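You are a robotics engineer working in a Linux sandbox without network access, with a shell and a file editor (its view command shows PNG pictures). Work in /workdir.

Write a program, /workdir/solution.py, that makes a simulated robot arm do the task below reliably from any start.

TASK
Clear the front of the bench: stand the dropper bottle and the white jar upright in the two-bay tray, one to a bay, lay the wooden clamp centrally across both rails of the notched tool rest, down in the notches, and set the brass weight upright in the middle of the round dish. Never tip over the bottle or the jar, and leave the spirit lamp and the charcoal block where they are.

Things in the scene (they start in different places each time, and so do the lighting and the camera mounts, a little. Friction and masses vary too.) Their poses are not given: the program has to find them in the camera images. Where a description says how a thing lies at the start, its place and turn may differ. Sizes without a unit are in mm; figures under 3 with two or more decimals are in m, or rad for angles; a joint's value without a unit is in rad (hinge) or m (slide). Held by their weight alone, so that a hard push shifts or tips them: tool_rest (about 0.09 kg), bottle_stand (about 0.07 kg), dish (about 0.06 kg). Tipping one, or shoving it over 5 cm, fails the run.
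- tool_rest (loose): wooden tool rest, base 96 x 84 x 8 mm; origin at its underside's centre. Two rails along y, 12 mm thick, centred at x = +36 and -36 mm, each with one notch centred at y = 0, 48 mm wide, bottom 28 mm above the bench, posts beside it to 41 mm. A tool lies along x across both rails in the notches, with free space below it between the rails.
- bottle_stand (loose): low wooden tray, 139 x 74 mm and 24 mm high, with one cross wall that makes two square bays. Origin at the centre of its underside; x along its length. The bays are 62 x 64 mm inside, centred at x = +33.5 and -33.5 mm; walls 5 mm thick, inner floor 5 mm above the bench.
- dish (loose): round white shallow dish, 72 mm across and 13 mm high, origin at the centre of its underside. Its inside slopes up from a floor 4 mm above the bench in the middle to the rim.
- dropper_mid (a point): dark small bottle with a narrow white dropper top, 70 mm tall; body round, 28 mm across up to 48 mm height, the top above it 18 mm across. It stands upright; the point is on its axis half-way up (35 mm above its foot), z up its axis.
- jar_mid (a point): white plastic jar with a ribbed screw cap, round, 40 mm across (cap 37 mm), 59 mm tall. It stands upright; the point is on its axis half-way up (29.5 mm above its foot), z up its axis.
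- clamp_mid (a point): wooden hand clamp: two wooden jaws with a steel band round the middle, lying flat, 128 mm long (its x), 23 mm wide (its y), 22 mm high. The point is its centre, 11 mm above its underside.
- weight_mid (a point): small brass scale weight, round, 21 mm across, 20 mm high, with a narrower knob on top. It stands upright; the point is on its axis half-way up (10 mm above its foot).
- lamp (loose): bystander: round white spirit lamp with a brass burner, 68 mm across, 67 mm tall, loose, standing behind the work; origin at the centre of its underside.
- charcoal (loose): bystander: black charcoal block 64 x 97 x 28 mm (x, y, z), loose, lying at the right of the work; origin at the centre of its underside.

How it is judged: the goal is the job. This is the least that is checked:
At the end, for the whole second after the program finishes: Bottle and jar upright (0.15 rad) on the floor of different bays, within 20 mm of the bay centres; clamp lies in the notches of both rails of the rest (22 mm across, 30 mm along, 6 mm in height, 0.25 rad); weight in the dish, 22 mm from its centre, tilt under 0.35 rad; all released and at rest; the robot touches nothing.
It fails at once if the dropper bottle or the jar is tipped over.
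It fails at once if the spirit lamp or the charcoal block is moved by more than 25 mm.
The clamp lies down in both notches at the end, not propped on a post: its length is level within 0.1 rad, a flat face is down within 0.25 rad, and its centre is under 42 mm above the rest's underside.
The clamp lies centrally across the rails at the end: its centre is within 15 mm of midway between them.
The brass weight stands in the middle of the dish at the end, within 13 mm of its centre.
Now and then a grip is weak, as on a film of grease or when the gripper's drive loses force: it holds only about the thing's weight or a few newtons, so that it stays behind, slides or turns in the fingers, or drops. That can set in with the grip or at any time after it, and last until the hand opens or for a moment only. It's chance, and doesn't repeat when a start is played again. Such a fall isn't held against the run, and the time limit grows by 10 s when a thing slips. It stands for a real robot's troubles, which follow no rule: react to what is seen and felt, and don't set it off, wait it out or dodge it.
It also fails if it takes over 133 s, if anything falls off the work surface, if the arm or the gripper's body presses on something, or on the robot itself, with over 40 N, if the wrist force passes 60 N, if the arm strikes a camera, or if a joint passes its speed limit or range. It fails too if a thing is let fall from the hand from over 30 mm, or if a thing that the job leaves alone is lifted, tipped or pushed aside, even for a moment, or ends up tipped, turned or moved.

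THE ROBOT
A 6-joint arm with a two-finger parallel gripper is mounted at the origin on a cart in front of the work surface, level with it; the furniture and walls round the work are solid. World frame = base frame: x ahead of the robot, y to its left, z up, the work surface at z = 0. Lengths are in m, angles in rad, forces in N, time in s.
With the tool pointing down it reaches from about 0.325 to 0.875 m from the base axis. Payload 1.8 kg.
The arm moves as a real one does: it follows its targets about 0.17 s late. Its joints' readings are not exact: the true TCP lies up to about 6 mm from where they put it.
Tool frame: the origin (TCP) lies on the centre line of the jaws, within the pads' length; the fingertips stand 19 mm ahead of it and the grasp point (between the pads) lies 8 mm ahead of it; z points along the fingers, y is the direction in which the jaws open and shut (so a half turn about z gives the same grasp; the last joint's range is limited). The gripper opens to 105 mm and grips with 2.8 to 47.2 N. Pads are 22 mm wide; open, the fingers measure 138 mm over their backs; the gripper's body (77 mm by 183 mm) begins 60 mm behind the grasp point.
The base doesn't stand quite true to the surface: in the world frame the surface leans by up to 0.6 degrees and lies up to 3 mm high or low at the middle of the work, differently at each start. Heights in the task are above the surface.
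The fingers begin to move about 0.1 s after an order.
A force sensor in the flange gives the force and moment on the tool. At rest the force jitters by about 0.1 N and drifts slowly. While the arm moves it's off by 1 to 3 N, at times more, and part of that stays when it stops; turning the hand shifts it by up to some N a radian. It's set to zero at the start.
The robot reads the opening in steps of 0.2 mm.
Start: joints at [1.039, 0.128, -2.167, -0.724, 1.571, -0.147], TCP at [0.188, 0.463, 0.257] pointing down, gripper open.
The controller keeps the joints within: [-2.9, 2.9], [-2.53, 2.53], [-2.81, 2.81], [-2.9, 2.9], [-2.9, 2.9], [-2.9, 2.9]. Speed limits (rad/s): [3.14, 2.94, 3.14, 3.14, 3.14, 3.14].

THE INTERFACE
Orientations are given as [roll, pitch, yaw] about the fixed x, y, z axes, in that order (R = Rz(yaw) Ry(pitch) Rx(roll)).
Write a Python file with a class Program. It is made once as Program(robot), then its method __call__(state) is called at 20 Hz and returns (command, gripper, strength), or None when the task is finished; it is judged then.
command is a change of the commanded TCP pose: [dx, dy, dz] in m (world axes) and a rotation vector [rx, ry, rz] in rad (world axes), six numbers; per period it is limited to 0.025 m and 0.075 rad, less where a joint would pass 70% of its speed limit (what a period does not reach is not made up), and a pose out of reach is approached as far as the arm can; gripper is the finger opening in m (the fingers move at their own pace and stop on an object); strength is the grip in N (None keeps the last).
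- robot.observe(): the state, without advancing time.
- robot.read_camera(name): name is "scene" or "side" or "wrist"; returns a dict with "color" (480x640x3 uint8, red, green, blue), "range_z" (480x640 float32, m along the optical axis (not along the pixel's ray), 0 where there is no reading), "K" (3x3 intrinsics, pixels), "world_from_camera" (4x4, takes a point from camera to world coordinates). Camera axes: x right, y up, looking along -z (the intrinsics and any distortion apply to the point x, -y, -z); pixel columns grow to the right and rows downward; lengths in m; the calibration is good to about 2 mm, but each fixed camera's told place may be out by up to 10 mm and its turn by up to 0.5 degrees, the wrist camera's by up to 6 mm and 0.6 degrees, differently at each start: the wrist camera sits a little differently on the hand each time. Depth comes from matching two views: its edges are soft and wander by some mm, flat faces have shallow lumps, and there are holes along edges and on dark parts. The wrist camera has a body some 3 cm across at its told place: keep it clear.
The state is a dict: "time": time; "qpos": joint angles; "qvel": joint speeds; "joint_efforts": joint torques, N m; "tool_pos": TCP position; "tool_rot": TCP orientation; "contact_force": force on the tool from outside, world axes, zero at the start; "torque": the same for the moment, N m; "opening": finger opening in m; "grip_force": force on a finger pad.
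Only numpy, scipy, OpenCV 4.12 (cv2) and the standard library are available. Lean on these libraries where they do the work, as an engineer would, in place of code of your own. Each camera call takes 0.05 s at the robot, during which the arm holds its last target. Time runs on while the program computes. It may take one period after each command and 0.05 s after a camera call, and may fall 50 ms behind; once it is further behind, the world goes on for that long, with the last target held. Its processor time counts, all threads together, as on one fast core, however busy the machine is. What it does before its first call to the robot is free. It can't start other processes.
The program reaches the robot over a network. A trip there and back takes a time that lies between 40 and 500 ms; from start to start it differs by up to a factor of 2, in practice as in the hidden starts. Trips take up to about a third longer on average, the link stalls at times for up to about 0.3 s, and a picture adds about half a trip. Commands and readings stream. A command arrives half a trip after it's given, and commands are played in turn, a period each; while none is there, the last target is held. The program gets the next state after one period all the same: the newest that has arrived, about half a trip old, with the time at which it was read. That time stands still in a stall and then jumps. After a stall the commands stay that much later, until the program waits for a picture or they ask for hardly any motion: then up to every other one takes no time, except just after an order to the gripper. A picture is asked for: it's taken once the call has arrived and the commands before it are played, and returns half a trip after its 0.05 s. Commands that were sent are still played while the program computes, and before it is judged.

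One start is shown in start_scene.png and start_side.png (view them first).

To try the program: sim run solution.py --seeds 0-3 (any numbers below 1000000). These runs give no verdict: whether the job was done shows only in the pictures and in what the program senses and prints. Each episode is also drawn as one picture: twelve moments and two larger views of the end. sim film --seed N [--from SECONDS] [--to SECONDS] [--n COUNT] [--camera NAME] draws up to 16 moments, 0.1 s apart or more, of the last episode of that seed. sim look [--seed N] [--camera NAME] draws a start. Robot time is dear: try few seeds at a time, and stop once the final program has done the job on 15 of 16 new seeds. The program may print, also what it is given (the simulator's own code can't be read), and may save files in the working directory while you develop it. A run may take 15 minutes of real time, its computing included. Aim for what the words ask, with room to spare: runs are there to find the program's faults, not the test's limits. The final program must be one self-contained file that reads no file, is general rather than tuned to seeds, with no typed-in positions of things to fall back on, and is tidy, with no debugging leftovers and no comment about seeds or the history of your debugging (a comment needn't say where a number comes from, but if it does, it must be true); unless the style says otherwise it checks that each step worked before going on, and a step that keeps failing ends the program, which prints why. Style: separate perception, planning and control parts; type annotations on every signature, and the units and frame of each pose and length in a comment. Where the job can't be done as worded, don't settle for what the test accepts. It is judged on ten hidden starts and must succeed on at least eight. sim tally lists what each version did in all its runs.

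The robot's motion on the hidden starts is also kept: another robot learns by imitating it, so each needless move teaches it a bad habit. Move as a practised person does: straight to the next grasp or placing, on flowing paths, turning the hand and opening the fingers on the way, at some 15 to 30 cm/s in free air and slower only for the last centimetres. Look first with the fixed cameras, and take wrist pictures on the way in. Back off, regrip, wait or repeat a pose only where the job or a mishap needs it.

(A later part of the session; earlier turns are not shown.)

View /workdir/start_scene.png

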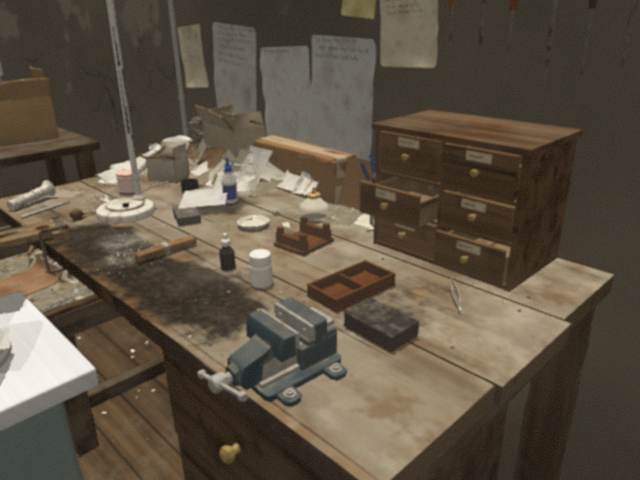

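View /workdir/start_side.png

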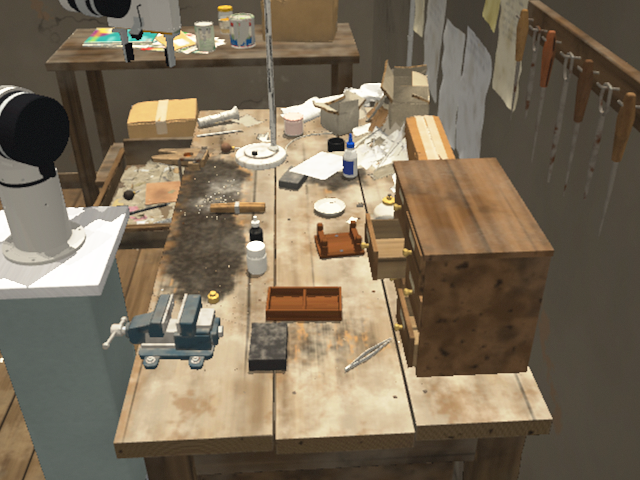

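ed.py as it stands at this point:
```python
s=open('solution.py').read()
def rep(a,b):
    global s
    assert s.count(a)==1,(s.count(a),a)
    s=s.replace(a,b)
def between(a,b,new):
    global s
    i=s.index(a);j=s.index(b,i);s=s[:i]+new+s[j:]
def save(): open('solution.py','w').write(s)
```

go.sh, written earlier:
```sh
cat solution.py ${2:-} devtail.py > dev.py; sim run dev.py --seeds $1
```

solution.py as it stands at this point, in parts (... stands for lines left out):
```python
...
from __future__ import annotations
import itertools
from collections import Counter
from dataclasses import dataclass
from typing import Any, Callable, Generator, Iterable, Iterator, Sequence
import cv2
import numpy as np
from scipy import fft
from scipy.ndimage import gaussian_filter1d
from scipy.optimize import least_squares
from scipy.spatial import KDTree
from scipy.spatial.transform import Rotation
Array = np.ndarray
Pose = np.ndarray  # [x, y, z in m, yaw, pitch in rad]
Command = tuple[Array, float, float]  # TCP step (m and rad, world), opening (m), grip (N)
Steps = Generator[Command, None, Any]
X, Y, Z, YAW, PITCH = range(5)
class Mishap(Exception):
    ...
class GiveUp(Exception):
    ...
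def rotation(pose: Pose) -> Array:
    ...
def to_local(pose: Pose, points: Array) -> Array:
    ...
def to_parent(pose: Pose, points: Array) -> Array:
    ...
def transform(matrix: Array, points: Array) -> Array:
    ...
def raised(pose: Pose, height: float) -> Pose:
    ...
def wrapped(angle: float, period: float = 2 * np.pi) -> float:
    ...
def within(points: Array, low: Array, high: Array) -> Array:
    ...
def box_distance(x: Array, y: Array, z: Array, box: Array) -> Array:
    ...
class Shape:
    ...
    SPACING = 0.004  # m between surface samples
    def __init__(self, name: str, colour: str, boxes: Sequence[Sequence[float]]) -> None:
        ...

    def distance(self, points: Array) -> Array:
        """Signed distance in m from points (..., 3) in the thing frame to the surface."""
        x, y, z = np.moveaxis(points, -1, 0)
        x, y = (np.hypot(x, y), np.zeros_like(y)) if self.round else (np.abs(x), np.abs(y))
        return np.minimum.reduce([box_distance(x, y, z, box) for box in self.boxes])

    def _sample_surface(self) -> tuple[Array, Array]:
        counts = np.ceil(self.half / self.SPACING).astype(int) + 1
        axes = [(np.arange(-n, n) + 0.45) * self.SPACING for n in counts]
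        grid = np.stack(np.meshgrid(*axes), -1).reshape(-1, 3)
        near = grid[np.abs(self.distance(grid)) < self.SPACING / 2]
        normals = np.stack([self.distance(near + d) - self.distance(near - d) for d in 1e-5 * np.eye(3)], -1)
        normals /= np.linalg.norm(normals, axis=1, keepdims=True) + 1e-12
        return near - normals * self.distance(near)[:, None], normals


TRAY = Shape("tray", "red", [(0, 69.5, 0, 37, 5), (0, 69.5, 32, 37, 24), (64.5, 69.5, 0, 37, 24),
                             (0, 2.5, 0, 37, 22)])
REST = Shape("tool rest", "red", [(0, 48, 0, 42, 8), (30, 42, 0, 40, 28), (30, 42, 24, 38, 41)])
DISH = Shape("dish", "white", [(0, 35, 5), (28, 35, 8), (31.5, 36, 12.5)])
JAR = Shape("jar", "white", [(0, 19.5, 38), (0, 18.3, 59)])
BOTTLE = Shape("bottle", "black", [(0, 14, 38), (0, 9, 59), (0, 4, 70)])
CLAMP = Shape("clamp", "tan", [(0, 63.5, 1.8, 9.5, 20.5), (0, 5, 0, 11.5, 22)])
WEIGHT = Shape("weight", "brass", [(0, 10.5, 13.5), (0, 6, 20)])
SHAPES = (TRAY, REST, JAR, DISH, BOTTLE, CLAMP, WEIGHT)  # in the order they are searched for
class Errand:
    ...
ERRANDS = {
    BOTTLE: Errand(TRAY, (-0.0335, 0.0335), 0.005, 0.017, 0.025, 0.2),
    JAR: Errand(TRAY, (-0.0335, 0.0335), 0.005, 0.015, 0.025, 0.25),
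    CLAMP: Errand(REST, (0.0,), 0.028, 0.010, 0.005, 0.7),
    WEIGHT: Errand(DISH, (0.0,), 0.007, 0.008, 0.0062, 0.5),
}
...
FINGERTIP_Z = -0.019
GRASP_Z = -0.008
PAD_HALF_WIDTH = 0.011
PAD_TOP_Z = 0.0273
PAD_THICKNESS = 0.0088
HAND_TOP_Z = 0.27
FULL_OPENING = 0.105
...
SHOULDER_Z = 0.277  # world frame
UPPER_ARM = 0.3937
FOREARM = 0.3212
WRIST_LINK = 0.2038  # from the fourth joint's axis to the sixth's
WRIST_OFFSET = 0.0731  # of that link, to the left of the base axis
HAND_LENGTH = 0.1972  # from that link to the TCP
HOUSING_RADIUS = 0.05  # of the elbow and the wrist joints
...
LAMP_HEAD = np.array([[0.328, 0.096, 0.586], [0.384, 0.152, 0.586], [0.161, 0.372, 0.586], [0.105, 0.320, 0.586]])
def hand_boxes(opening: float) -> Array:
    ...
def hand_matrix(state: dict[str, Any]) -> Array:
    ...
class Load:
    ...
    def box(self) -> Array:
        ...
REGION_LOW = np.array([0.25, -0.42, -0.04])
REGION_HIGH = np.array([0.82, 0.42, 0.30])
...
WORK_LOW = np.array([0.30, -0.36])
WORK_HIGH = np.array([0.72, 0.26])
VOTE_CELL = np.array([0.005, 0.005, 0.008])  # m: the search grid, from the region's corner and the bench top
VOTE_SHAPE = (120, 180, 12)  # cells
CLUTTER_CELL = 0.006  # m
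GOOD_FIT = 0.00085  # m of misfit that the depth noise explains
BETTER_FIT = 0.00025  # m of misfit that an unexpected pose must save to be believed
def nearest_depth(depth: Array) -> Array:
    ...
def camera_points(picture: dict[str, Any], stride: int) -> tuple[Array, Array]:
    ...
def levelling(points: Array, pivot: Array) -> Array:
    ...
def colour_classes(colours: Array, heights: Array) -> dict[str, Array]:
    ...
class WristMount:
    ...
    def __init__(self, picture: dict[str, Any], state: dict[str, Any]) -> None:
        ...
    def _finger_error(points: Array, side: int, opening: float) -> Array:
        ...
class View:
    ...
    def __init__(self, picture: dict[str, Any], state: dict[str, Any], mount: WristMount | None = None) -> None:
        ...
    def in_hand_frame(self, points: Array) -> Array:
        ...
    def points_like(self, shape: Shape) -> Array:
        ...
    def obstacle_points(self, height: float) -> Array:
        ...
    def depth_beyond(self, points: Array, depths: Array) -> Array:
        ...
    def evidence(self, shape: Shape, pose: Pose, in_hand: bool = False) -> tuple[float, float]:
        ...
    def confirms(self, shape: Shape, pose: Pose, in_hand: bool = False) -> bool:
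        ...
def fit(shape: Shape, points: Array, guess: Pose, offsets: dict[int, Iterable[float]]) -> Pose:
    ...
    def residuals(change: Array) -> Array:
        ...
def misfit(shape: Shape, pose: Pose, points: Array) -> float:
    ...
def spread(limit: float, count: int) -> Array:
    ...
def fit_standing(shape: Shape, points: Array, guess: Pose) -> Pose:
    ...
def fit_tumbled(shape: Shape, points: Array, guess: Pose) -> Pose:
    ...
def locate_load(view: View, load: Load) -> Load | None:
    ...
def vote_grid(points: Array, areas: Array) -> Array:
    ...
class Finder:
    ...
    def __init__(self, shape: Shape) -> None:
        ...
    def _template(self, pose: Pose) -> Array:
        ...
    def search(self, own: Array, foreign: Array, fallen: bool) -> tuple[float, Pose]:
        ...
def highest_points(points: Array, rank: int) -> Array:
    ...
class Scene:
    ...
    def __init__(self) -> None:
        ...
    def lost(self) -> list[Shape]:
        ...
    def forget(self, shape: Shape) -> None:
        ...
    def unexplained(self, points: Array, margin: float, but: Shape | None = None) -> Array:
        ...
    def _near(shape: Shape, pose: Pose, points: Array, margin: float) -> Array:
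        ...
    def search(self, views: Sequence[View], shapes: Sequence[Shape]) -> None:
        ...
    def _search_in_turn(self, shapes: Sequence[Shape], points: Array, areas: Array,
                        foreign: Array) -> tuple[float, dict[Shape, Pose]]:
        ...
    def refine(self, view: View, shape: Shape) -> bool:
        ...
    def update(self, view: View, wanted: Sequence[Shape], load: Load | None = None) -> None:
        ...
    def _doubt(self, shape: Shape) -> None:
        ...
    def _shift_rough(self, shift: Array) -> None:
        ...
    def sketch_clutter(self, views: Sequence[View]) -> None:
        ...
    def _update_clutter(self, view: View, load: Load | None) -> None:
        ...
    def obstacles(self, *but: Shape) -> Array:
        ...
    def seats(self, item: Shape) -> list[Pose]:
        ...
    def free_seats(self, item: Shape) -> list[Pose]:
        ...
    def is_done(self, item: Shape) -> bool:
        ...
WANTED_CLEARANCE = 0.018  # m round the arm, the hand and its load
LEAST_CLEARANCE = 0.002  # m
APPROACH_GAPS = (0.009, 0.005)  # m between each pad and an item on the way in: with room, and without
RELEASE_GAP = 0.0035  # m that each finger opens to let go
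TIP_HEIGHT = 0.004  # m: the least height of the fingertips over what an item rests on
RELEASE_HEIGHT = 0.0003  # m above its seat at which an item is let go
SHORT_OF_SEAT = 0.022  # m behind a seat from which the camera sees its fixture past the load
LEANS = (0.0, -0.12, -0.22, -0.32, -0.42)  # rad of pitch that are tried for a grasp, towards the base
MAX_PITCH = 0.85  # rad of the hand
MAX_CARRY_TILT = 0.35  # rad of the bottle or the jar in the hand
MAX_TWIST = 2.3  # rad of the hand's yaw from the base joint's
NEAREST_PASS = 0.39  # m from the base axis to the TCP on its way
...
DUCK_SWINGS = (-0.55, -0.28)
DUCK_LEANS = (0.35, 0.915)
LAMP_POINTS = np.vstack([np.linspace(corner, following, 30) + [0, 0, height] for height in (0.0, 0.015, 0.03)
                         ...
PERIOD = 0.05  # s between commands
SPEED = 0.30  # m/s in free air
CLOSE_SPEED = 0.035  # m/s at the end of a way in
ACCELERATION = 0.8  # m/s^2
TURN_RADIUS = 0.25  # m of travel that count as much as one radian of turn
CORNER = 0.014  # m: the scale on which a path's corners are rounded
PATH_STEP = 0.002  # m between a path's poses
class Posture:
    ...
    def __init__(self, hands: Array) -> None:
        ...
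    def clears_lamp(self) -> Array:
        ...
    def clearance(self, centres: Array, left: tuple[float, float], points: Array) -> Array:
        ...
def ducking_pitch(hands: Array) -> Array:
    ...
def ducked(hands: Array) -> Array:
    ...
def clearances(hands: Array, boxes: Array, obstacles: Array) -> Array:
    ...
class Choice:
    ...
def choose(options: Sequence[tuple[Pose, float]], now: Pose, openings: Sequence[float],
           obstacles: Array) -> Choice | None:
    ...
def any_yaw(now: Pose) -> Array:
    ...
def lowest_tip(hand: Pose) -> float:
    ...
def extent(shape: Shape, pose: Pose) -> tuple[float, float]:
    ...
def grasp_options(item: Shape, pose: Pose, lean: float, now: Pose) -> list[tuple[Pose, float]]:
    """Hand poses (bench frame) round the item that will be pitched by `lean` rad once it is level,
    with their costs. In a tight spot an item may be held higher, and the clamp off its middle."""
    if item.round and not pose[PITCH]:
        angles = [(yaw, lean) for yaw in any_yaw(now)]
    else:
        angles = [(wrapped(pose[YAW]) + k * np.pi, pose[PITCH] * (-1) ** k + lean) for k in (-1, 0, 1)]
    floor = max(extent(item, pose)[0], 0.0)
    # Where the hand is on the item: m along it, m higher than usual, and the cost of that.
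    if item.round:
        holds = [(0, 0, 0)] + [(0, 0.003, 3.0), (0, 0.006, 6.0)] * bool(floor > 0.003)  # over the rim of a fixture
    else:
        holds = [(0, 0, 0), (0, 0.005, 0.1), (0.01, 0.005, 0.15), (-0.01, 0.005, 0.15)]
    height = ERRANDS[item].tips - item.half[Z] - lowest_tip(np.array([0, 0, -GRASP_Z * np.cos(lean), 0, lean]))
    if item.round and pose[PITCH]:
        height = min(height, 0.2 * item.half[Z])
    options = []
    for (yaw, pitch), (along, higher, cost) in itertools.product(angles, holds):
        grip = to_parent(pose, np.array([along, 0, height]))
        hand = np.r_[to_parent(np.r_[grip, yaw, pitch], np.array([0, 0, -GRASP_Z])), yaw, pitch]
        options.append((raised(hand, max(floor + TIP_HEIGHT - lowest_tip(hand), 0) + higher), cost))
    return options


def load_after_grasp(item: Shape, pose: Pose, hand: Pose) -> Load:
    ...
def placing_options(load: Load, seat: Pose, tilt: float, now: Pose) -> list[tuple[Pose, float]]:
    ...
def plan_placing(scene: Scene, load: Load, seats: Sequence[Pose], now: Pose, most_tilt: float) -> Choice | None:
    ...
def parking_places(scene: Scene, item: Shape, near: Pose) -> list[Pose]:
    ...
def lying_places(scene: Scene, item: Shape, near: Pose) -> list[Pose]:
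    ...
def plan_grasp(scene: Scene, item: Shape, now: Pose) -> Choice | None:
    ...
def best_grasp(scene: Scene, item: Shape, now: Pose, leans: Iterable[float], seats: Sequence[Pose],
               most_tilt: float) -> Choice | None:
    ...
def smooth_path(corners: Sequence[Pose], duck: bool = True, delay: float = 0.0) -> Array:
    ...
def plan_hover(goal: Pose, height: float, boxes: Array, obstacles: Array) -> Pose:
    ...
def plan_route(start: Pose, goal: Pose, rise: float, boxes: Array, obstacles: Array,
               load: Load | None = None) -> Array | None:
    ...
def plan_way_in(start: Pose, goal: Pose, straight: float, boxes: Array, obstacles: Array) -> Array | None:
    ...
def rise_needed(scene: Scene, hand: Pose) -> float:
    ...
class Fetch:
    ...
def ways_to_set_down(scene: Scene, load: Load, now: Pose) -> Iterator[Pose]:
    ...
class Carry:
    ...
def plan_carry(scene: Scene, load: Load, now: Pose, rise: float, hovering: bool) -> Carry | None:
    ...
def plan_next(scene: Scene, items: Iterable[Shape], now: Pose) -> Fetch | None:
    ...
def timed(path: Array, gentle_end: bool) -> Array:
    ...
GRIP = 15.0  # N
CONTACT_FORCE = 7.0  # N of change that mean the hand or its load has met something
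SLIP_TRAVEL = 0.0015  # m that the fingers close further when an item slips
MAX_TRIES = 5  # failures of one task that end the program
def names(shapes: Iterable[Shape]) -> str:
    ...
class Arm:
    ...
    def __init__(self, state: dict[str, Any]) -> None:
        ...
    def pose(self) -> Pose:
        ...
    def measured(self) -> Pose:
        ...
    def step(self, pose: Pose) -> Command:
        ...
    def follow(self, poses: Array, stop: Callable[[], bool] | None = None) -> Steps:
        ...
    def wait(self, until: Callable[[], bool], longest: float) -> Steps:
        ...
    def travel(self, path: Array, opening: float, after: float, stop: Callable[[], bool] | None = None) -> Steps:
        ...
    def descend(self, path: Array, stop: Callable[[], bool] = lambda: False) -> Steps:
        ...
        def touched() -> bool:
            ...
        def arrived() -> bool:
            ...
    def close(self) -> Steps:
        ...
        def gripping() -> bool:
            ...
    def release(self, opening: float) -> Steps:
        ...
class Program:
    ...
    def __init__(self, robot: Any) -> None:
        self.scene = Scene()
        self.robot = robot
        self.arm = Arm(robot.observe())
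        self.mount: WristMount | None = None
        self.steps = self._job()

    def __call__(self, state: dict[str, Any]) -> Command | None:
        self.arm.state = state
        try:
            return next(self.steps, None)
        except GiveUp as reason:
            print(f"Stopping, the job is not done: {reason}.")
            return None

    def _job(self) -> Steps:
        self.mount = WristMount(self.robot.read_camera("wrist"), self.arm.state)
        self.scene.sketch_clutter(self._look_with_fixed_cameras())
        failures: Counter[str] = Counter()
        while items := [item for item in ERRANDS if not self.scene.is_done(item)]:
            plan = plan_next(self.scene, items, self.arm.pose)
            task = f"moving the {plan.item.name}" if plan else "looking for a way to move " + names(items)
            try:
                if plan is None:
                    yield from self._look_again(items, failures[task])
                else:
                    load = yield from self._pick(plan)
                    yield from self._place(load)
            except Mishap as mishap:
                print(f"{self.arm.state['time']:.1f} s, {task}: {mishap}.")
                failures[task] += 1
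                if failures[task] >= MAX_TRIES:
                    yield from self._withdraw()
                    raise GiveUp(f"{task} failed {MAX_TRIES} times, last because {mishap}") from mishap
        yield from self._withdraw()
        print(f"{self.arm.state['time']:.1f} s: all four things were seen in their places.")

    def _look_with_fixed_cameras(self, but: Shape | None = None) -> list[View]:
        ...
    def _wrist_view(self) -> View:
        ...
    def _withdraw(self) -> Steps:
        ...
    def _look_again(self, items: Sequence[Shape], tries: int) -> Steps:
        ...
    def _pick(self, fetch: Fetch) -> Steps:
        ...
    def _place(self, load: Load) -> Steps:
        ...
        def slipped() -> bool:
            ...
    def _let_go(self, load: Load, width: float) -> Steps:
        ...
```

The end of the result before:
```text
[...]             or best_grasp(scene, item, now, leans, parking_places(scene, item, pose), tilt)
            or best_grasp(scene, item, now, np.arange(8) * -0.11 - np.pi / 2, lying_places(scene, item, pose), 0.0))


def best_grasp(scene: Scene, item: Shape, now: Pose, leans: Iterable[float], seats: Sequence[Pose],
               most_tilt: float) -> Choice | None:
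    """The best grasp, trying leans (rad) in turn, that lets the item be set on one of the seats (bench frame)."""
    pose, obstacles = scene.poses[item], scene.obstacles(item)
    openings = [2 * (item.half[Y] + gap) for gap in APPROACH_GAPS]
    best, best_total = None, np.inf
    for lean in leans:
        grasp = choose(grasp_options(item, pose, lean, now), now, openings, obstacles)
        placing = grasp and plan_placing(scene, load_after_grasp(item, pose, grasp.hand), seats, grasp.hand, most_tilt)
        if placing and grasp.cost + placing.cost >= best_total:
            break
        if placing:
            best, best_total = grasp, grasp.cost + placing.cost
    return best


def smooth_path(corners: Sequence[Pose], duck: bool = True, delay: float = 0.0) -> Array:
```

```bash
cd /workdir; export OMP_NUM_THREADS=1 OPENBLAS_NUM_THREADS=1; cat > p26.py <<'E'
from ed import *
rep('''    def _sample_surface(self) -> tuple[Array, Array]:
''','''    def _sample_surface(self) -> tuple[Array, Array]:
        """Evenly spaced points on the surface (m, thing frame), and the outward normals there."""
''')
rep('''    def __call__(self, state: dict[str, Any]) -> Command | None:
''','''    def __call__(self, state: dict[str, Any]) -> Command | None:
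        """The next period's command, or None once the job is done or given up."""
''')
rep('''    def _job(self) -> Steps:
''','''    def _job(self) -> Steps:
        """Move one item after another until all four have been seen in their places."""
''')
rep('''    if item.round:
        holds = [(0, 0, 0)] + [(0, 0.003, 3.0), (0, 0.006, 6.0)] * bool(floor > 0.003)  # over the rim of a fixture
    else:
        holds = [(0, 0, 0), (0, 0.005, 0.1), (0.01, 0.005, 0.15), (-0.01, 0.005, 0.15)]
''','''    holds = [(0.0, 0.0, 0.0)]
    if not item.round:
        holds += [(0.0, 0.005, 0.1), (0.01, 0.005, 0.15), (-0.01, 0.005, 0.15)]
    elif floor > 0.003:  # in a fixture, whose rim may be in the fingers' way
        holds += [(0.0, 0.003, 3.0), (0.0, 0.006, 6.0)]
''')
save()
E
python3 p26.py; python3 t2.py $(seq 0 32) > t2.txt; grep -c "NO " t2.txt; sim run solution.py --seeds 200-203
```

```text
0
seed 200: ran (30.84 s, 0.35 s of it while the program computed)
  peaks (forces smoothed over 0.04 s; joint_speed as a share of its limit): {'wrist_N': 5.83, 'joint_speed': 0.53}
  printed:
    29.3 s: all four things were seen in their places.
seed 201: ran (38.57 s, 0.66 s of it while the program computed)
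  peaks (forces smoothed over 0.04 s; joint_speed as a share of its limit): {'wrist_N': 5.7, 'joint_speed': 0.55}
  printed:
    6.8 s, moving the bottle: it slipped out of the fingers.
    24.8 s, moving the clamp: it is not yet properly in the tool rest.
    37.1 s: all four things were seen in their places.
seed 202: ran (32.26 s, 0.34 s of it while the program computed)
  peaks (forces smoothed over 0.04 s; joint_speed as a share of its limit): {'wrist_N': 4.54, 'joint_speed': 0.53}
  printed:
    30.7 s: all four things were seen in their places.
seed 203: ran (32.0 s, 0.42 s of it while the program computed)
  peaks (forces smoothed over 0.04 s; joint_speed as a share of its limit): {'wrist_N': 2.62, 'joint_speed': 0.55}
  printed:
    22.6 s, looking for a way to move the weight: cannot find the weight.
    30.6 s: all four things were seen in their places.
seed 200 drawn, picture: /workdir/pics/film_93_200.png
seed 201 drawn, picture: /workdir/pics/film_93_201.png
seed 202 drawn, picture: /workdir/pics/film_93_202.png
seed 203 drawn, picture: /workdir/pics/film_93_203.png
4 run
```

```bash
cd /workdir; cat > ends.py <<'E'
import cv2,sys,numpy as np,glob,os
ims=[]
for s in sys.argv[1:]:
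    f=max(glob.glob(f'pics/film_*_{s}.png'),key=os.path.getmtime);im=cv2.imread(f)[675:]
    side=cv2.resize(im[130:355,760:1060],None,fx=2,fy=2,interpolation=cv2.INTER_CUBIC);a=np.vstack([im[:,:600],side]);cv2.putText(a,s,(400,30),0,1,(0,255,255),2);ims.append(a)
cv2.imwrite('t.png',cv2.convertScaleAbs(cv2.resize(np.hstack(ims),None,fx=.83,fy=.83,interpolation=cv2.INTER_AREA),alpha=1.3))
E
python3 ends.py 200 201 202 203; sim film --seed 201 --from 19.5 --to 31 --n 16 --camera wrist
```

View /workdir/t.png

```text
picture: /workdir/pics/part_2_201.png
```

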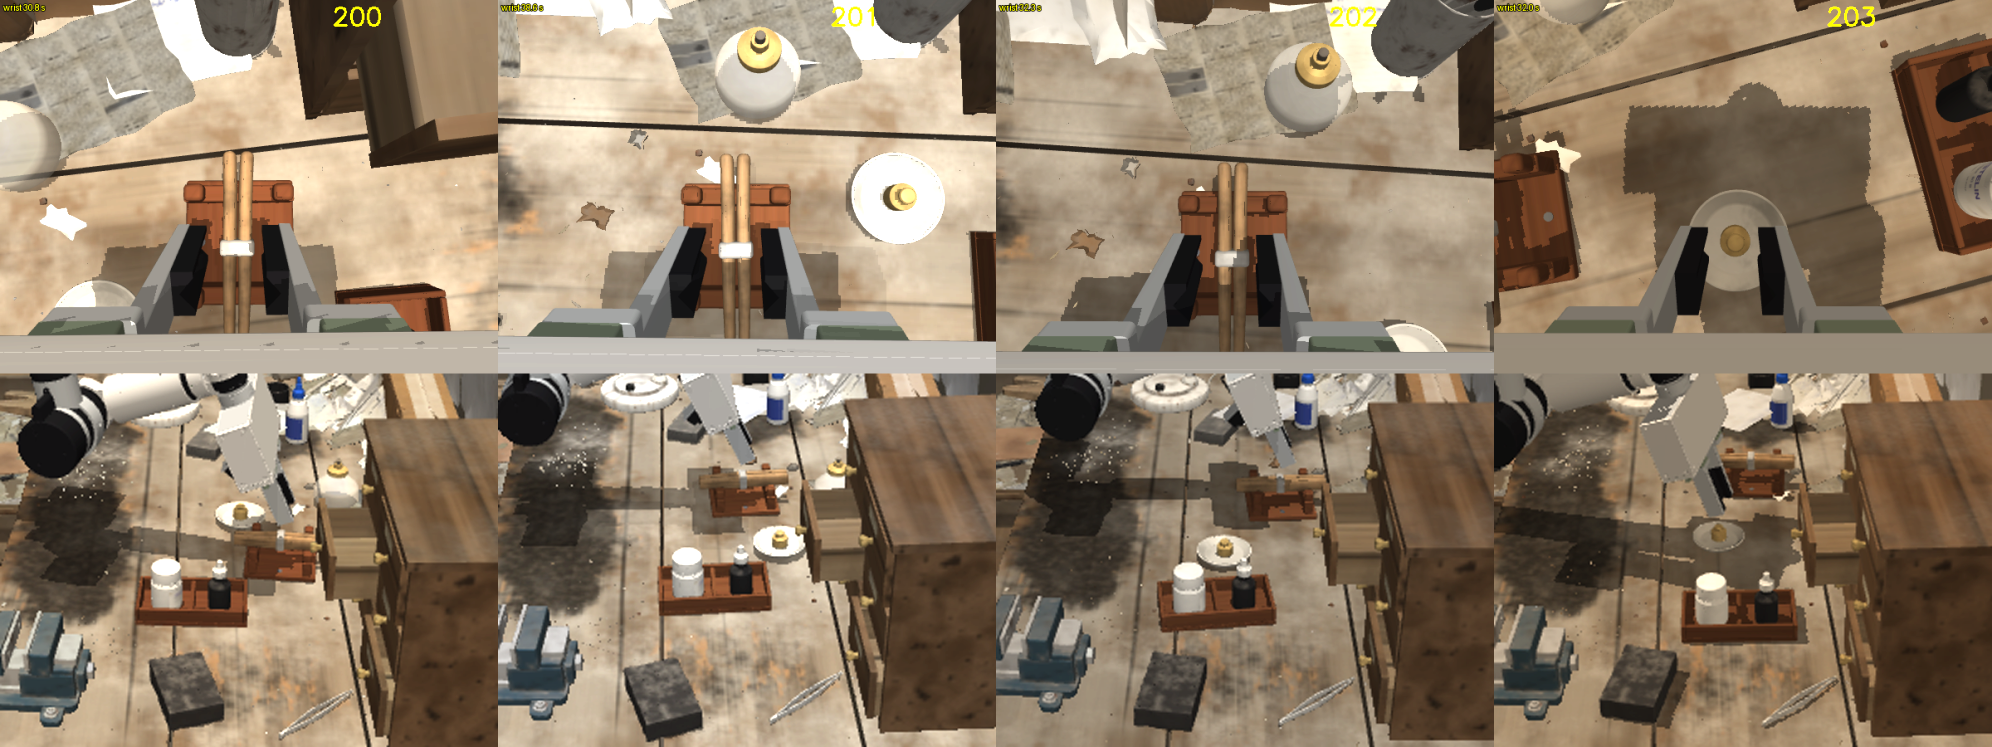

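View /workdir/pics/part_2_201.png

View /workdir/pics/film_93_203.png

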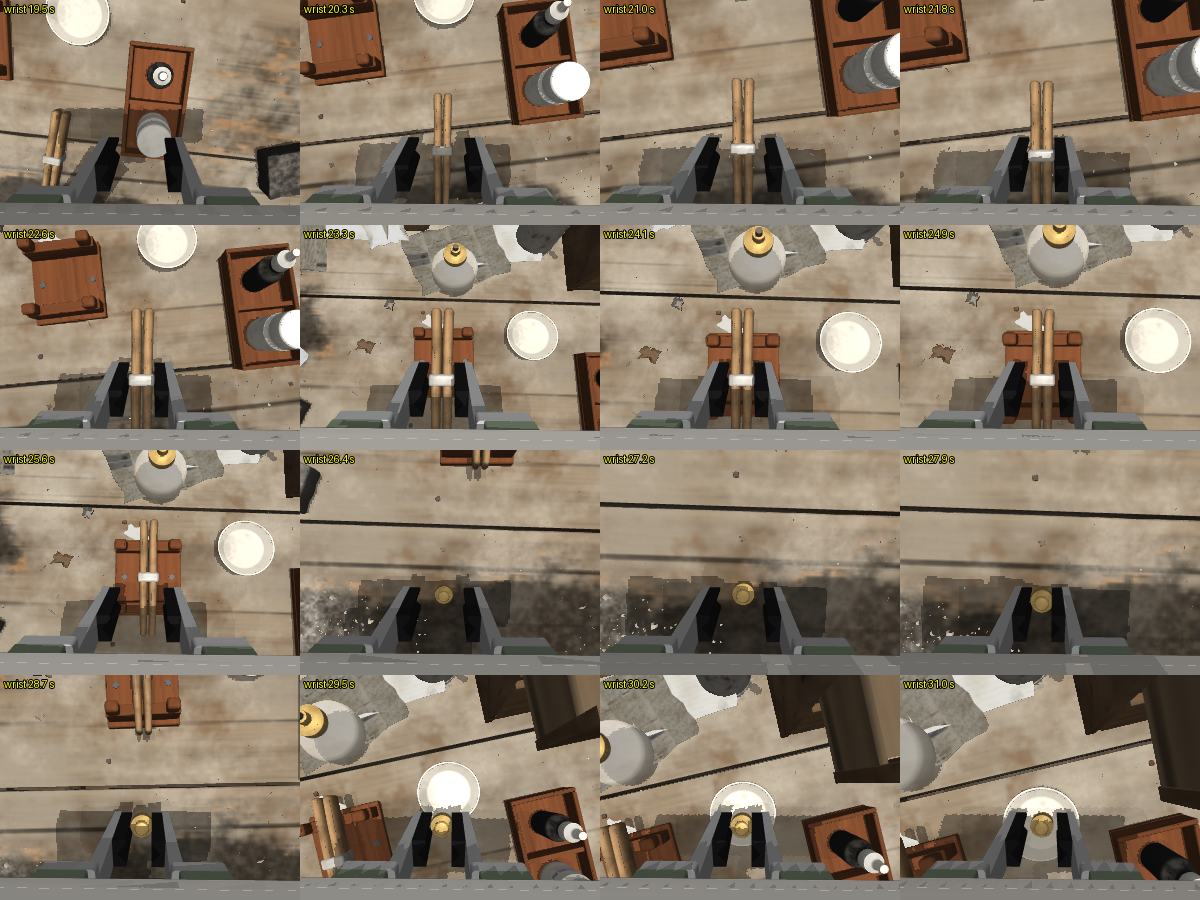

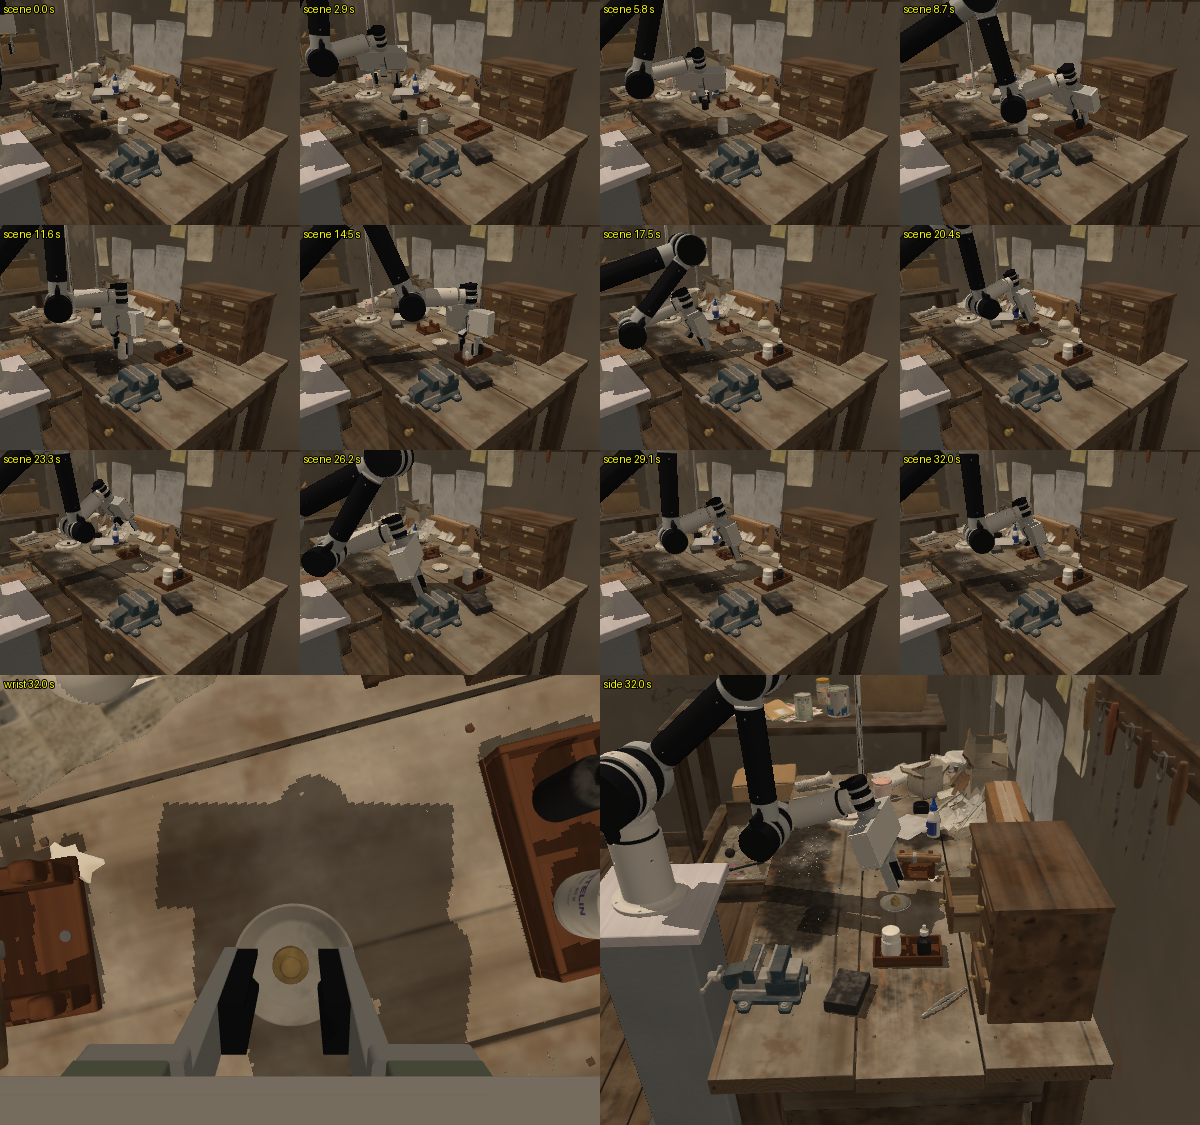

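```bash
cd /workdir; export OMP_NUM_THREADS=1 OPENBLAS_NUM_THREADS=1; mv runs/* old/; bash go.sh 201,203; for f in runs/*.txt; do cut -c1-160 $f; echo; done
```

```text
seed 201: ran (29.68 s, 0.5 s of it while the program computed)
  peaks (forces smoothed over 0.04 s; joint_speed as a share of its limit): {'wrist_N': 6.8, 'joint_speed': 0.56}
  printed:
    28.2 s: all four things were seen in their places.
    /workdir/runs/r17493814.pkl
    bottle [ 0.5 -0.7  0.5]; jar [ 1.  -0.4  0.9]; clamp [-0.3  0.2 -1.3]; weight [ 0.4 -1.2  0.1]; 
seed 203: ran (31.92 s, 0.59 s of it while the program computed)
  peaks (forces smoothed over 0.04 s; joint_speed as a share of its limit): {'wrist_N': 3.33, 'joint_speed': 0.53}
  printed:
    22.7 s, looking for a way to move the weight: cannot find the weight.
    30.5 s: all four things were seen in their places.
    /workdir/runs/r17501115.pkl
    bottle [-0.2  0.3  0.1]; jar [0.7 0.  1.1]; clamp [-0.3  0.5 -1.4]; weight [0.2 1.8 0. ]; 
seed 201 drawn, picture: /workdir/pics/film_95_201.png
seed 203 drawn, picture: /workdir/pics/film_95_203.png
2 run
   cpu 0.189
4.01 pic 3 [ 0.4275 -0.1175  0.1158  0.6624 -0.09  ] bench -0.0048 open 0.0760 grip 0.0 [1.4 0.3 0.6]
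   refine tray True [ 0.5638 -0.2004  0.012   0.0107  0.    ] d= [-8.7 -7.9  0. ] ev 0.67 0.00
   refine jar True [ 0.3762 -0.2002  0.0297  0.      0.    ] d= [-11.3  -2.7   0.2] ev 0.68 0.00
   refine bottle True [ 0.4188 -0.1286  0.0346  0.      0.    ] d= [ -8.7 -11.1  -0.4] ev 0.55 0.00
   refine clamp True [ 0.4761 -0.0764  0.0106  3.0215  0.    ] d= [-16.4  -8.9  -0.4] ev 0.73 0.01
   refine weight True [0.4176 0.0582 0.0102 0.     0.    ] d= [-9.9 -9.3  0.2] ev 0.84 0.00
   cpu 0.070
7.62 pic 4 [ 0.5762 -0.1974  0.0956 -0.123  -0.0029] bench -0.0066 open 0.0275 grip 15.0 [ 1.7 -1.  -0.2]
   load bottle [-0.0007  0.     -0.0105  0.      0.0029] (array([-0.0004,  0.    , -0.0109,  0.    ,  0.0029]), '0.65 0.00')
   refine tray True [ 0.564  -0.1997  0.012   0.0103  0.    ] d= [0.2 0.7 0. ] ev 0.47 0.00
   refine dish True [ 0.6575 -0.0976  0.0063  0.      0.    ] d= [-4.  -2.1  0. ] ev 0.99 0.00
9.07 pic 5 [ 0.5979 -0.1994  0.0515 -0.123  -0.0029] bench -0.0069 open 0.0350 grip 0.0 [ 1.8 -0.8  0.5]
   refine tray True [ 0.5637 -0.199   0.012   0.0149  0.    ] d= [-0.3  0.7  0. ] ev 0.35 0.00
   refine bottle True [ 0.598  -0.1996  0.0405 -0.123   0.    ] d= [ 0.5 -0.3  0.2] ev 0.66 0.00
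   cpu 0.068
10.86 pic 6 [ 0.3762 -0.2002  0.0986 -0.123   0.    ] bench -0.0053 open 0.0571 grip 0.0 [ 1.9 -1.1  0.5]
   refine jar True [ 0.3769 -0.2008  0.0296  0.      0.    ] d= [ 0.6 -0.6 -0.1] ev 0.80 0.00
13.68 pic 7 [ 0.5088 -0.1968  0.0945 -0.123  -0.0031] bench -0.0061 open 0.0392 grip 15.0 [ 1.8 -1.6 -0.3]
   load jar [-0.0004  0.     -0.016   0.      0.0031] (array([-0.0005,  0.    , -0.0158,  0.    ,  0.0031]), '0.84 0.01')
   refine tray True [ 0.5645 -0.1999  0.012   0.0162  0.    ] d= [ 0.7 -0.9  0. ] ev 0.74 0.00
15.12 pic 8 [ 0.5314 -0.2005  0.0509 -0.123  -0.0031] bench -0.0064 open 0.0462 grip 0.0 [ 1.4 -0.9  0.5]
   refine tray True [ 0.5641 -0.1994  0.012   0.0146  0.    ] d= [-0.4  0.5  0. ] ev 0.45 0.00
   refine jar True [ 0.5316 -0.2003  0.0354 -0.123   0.    ] d= [0.6 0.2 0.6] ev 0.82 0.01
   cpu 0.060
16.74 pic 9 [ 0.4736 -0.0761  0.0744 -0.1201 -0.32  ] bench -0.0047 open 0.0410 grip 0.0 [ 2.8 -0.5  0.5]
   refine tool rest True [0.6162 0.026  0.0205 0.0352 0.    ] d= [-0.3  1.5  0. ] ev 0.68 0.00
   refine clamp True [ 0.4768 -0.0762  0.0105  3.0156  0.    ] d= [ 0.8  0.2 -0.1] ev 0.70 0.00
   cpu 0.049
19.61 pic 10 [ 0.592   0.0252  0.1166  0.0352 -0.4867] bench -0.0051 open 0.0229 grip 15.0 [ 3.1 -0.6  0.9]
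   load clamp [-0.0033  0.     -0.0167  0.      0.3231] (array([-0.005 ,  0.    , -0.016 ,  0.    ,  0.3231]), '0.62 0.00')
   refine tool rest True [0.6148 0.0262 0.0205 0.0278 0.    ] d= [-1.4  0.2  0. ] ev 0.28 0.01
21.24 pic 11 [ 0.6145  0.0262  0.0561  0.0278 -0.3231] bench -0.0052 open 0.0299 grip 0.0 [ 2.7 -0.8  0.5]
   refine tool rest False [0.6148 0.0262 0.0205 0.0278 0.    ] d= [0. 0. 0.] ev 0.26 0.01
   refine clamp True [0.6145 0.0264 0.0377 0.0131 0.    ] d= [-0.3  0.2 -1.6] ev 0.62 0.00
   cpu 0.048
22.98 pic 12 [ 0.4159  0.0581  0.0757  0.0278 -0.22  ] bench -0.0035 open 0.0390 grip 0.0 [ 2.8 -0.7  0.5]
   refine weight True [0.416  0.0573 0.01   0.     0.    ] d= [-1.6 -0.9 -0.2] ev 0.81 0.00
26.23 pic 13 [ 0.6347 -0.0921  0.0781 -0.234  -0.2992] bench -0.0059 open 0.0181 grip 14.4 [ 3.  -0.8 -0.1]
   load weight [-0.0027  0.     -0.0184  0.      0.223 ] (array([-0.0031,  0.    , -0.0181,  0.    ,  0.223 ]), '0.81 0.00')
   refine dish True [ 0.6562 -0.0979  0.0063  0.      0.    ] d= [-1.3 -0.3  0. ] ev 0.91 0.00
27.69 pic 14 [ 0.6553 -0.0976  0.0359 -0.234  -0.223 ] bench -0.0061 open 0.0279 grip 0.0 [ 2.6 -1.7  0.5]
   refine dish True [ 0.6561 -0.0969  0.0063  0.      0.    ] d= [-0.1  1.   0. ] ev 0.52 0.00
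   refine weight True [ 0.6565 -0.0981  0.0171 -0.234   0.    ] d= [ 0.3 -0.2 -0.2] ev 0.81 0.00

   cpu 0.181
3.42 pic 3 [ 0.4605  0.0149  0.1148  0.9242 -0.5439] bench -0.0009 open 0.0760 grip 0.0 [ 0.8  1.2 -0.9]
   refine tool rest True [0.6298 0.0886 0.0205 3.0463 0.    ] d= [-12.7   6.1   0. ] ev 0.77 0.00
   refine dish True [ 0.5762 -0.0692  0.0063  0.      0.    ] d= [-11.3  -1.7   0. ] ev 0.97 0.00
   refine bottle True [0.452  0.0231 0.0348 0.     0.    ] d= [-10.5   5.6  -0.2] ev 0.64 0.00
   cpu 0.067
7.30 pic 4 [ 0.6051 -0.2526  0.097   0.1388 -0.4227] bench -0.0014 open 0.0271 grip 15.0 [ 1.   2.1 -1.9]
   load bottle [-0.003   0.     -0.0132  0.      0.4227] (array([-0.0036,  0.    , -0.0131,  0.    ,  0.4227]), '0.64 0.00')
   refine tray True [ 0.5965 -0.2511  0.012  -0.0068  0.    ] d= [ 0.5 -1.9  0. ] ev 0.47 0.00
8.57 pic 5 [ 0.628  -0.2516  0.0539  0.1388 -0.4227] bench -0.0015 open 0.0350 grip 0.0 [ 0.3  3.  -0.2]
   refine tray True [ 0.5963 -0.2508  0.012  -0.0184  0.    ] d= [-0.2  0.3  0. ] ev 0.26 0.00
   refine bottle True [ 0.6303 -0.2508  0.0401  0.1388  0.    ] d= [ 0.2  0.5 -0.2] ev 0.64 0.00
   cpu 0.118
10.44 pic 6 [ 0.441  -0.1242  0.0992  0.1388 -0.0466] bench -0.0007 open 0.0571 grip 0.0 [-1.1  2.6  0. ]
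   refine jar True [ 0.4454 -0.1257  0.0299  0.      0.    ] d= [ 4.4 -1.5  0.4] ev 0.81 0.01
   refine clamp True [ 0.4266 -0.0256  0.0105  2.99    0.    ] d= [-4.4 -1.4 -0.5] ev 0.77 0.01
   cpu 0.050
13.33 pic 7 [ 0.5413 -0.2531  0.0938  0.1388 -0.0021] bench -0.0013 open 0.0392 grip 15.0 [-0.   3.2 -0.3]
   load jar [-0.0003  0.     -0.0155  0.      0.0021] (array([-0.0008,  0.    , -0.0156,  0.    ,  0.0021]), '0.84 0.00')
   refine tray True [ 0.5974 -0.2507  0.012  -0.0154  0.    ] d= [1.1 0.1 0. ] ev 0.76 0.00
14.58 pic 8 [ 0.5647 -0.25    0.0507  0.1388 -0.0021] bench -0.0016 open 0.0460 grip 0.0 [-0.7  2.7 -0.2]
   refine tray True [ 0.597  -0.2503  0.012  -0.0241  0.    ] d= [-0.5  0.4  0. ] ev 0.44 0.00
   refine jar True [ 0.5642 -0.2495  0.0356  0.1388  0.    ] d= [0.2 0.7 0.8] ev 0.84 0.01
   cpu 0.053
16.48 pic 9 [ 0.4241 -0.0253  0.075  -0.1516 -0.32  ] bench -0.0006 open 0.0410 grip 0.0 [ 0.4  3.5 -0.8]
   refine clamp True [ 0.4273 -0.0262  0.0104  2.9945  0.    ] d= [ 0.7 -0.5 -0.1] ev 0.69 0.00
19.62 pic 10 [ 0.6058  0.0909  0.1085 -0.0953 -0.4451] bench -0.0028 open 0.0229 grip 15.0 [ 1.6  2.9 -0.7]
   load clamp [-0.0034  0.     -0.0168  0.      0.3233] (array([-0.0039,  0.    , -0.0167,  0.    ,  0.3233]), '0.64 0.00')
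   refine tool rest True [0.6294 0.0886 0.0205 3.0457 0.    ] d= [-0.4  0.1  0. ] ev 0.29 0.01
21.07 pic 11 [ 0.6278  0.0888  0.0567 -0.0959 -0.3233] bench -0.0031 open 0.0299 grip 0.0 [ 0.6  2.9 -0.3]
   refine tool rest False [0.6294 0.0886 0.0205 3.0457 0.    ] d= [0. 0. 0.] ev 0.25 0.01
   refine clamp True [ 0.6292  0.0892  0.0376 -0.0963  0.    ] d= [-0.3  0.5 -1.7] ev 0.62 0.00
22.67 pic 14 [ 0.6278  0.0888  0.1598  0.     -0.6344] bench -0.0029 open 0.1049 grip 0.0 [ 1.2  3.4 -0.5]
   cpu 0.097
25.68 pic 17 [ 0.3607 -0.2457  0.0744 -0.7854 -0.32  ] bench 0.0004 open 0.0390 grip 0.0 [ 1.8  3.8 -1. ]
   refine weight True [ 0.3581 -0.2374  0.0098  0.      0.    ] d= [-4.4 10.1 -0.2] ev 0.81 0.00
28.78 pic 18 [ 0.5526 -0.0629  0.0785 -0.2618 -0.3322] bench -0.0016 open 0.0179 grip 12.1 [ 1.   3.6 -1.2]
   load weight [-0.0037  0.     -0.0189  0.      0.323 ] (array([-0.0039,  0.    , -0.0187,  0.    ,  0.323 ]), '0.81 0.00')
   refine dish True [ 0.5752 -0.0696  0.0063  0.      0.    ] d= [-1.  -0.4  0. ] ev 0.82 0.00
30.02 pic 19 [ 0.573  -0.069   0.0367 -0.2618 -0.323 ] bench -0.0020 open 0.0277 grip 0.0 [ 1.1  3.9 -0.5]
   refine dish True [ 0.575  -0.0702  0.0063  0.      0.    ] d= [-0.2 -0.6  0. ] ev 0.52 0.00
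   refine weight True [ 0.5752 -0.0684  0.017  -0.2618  0.    ] d= [-0.   1.2 -0.3] ev 0.81 0.00
```

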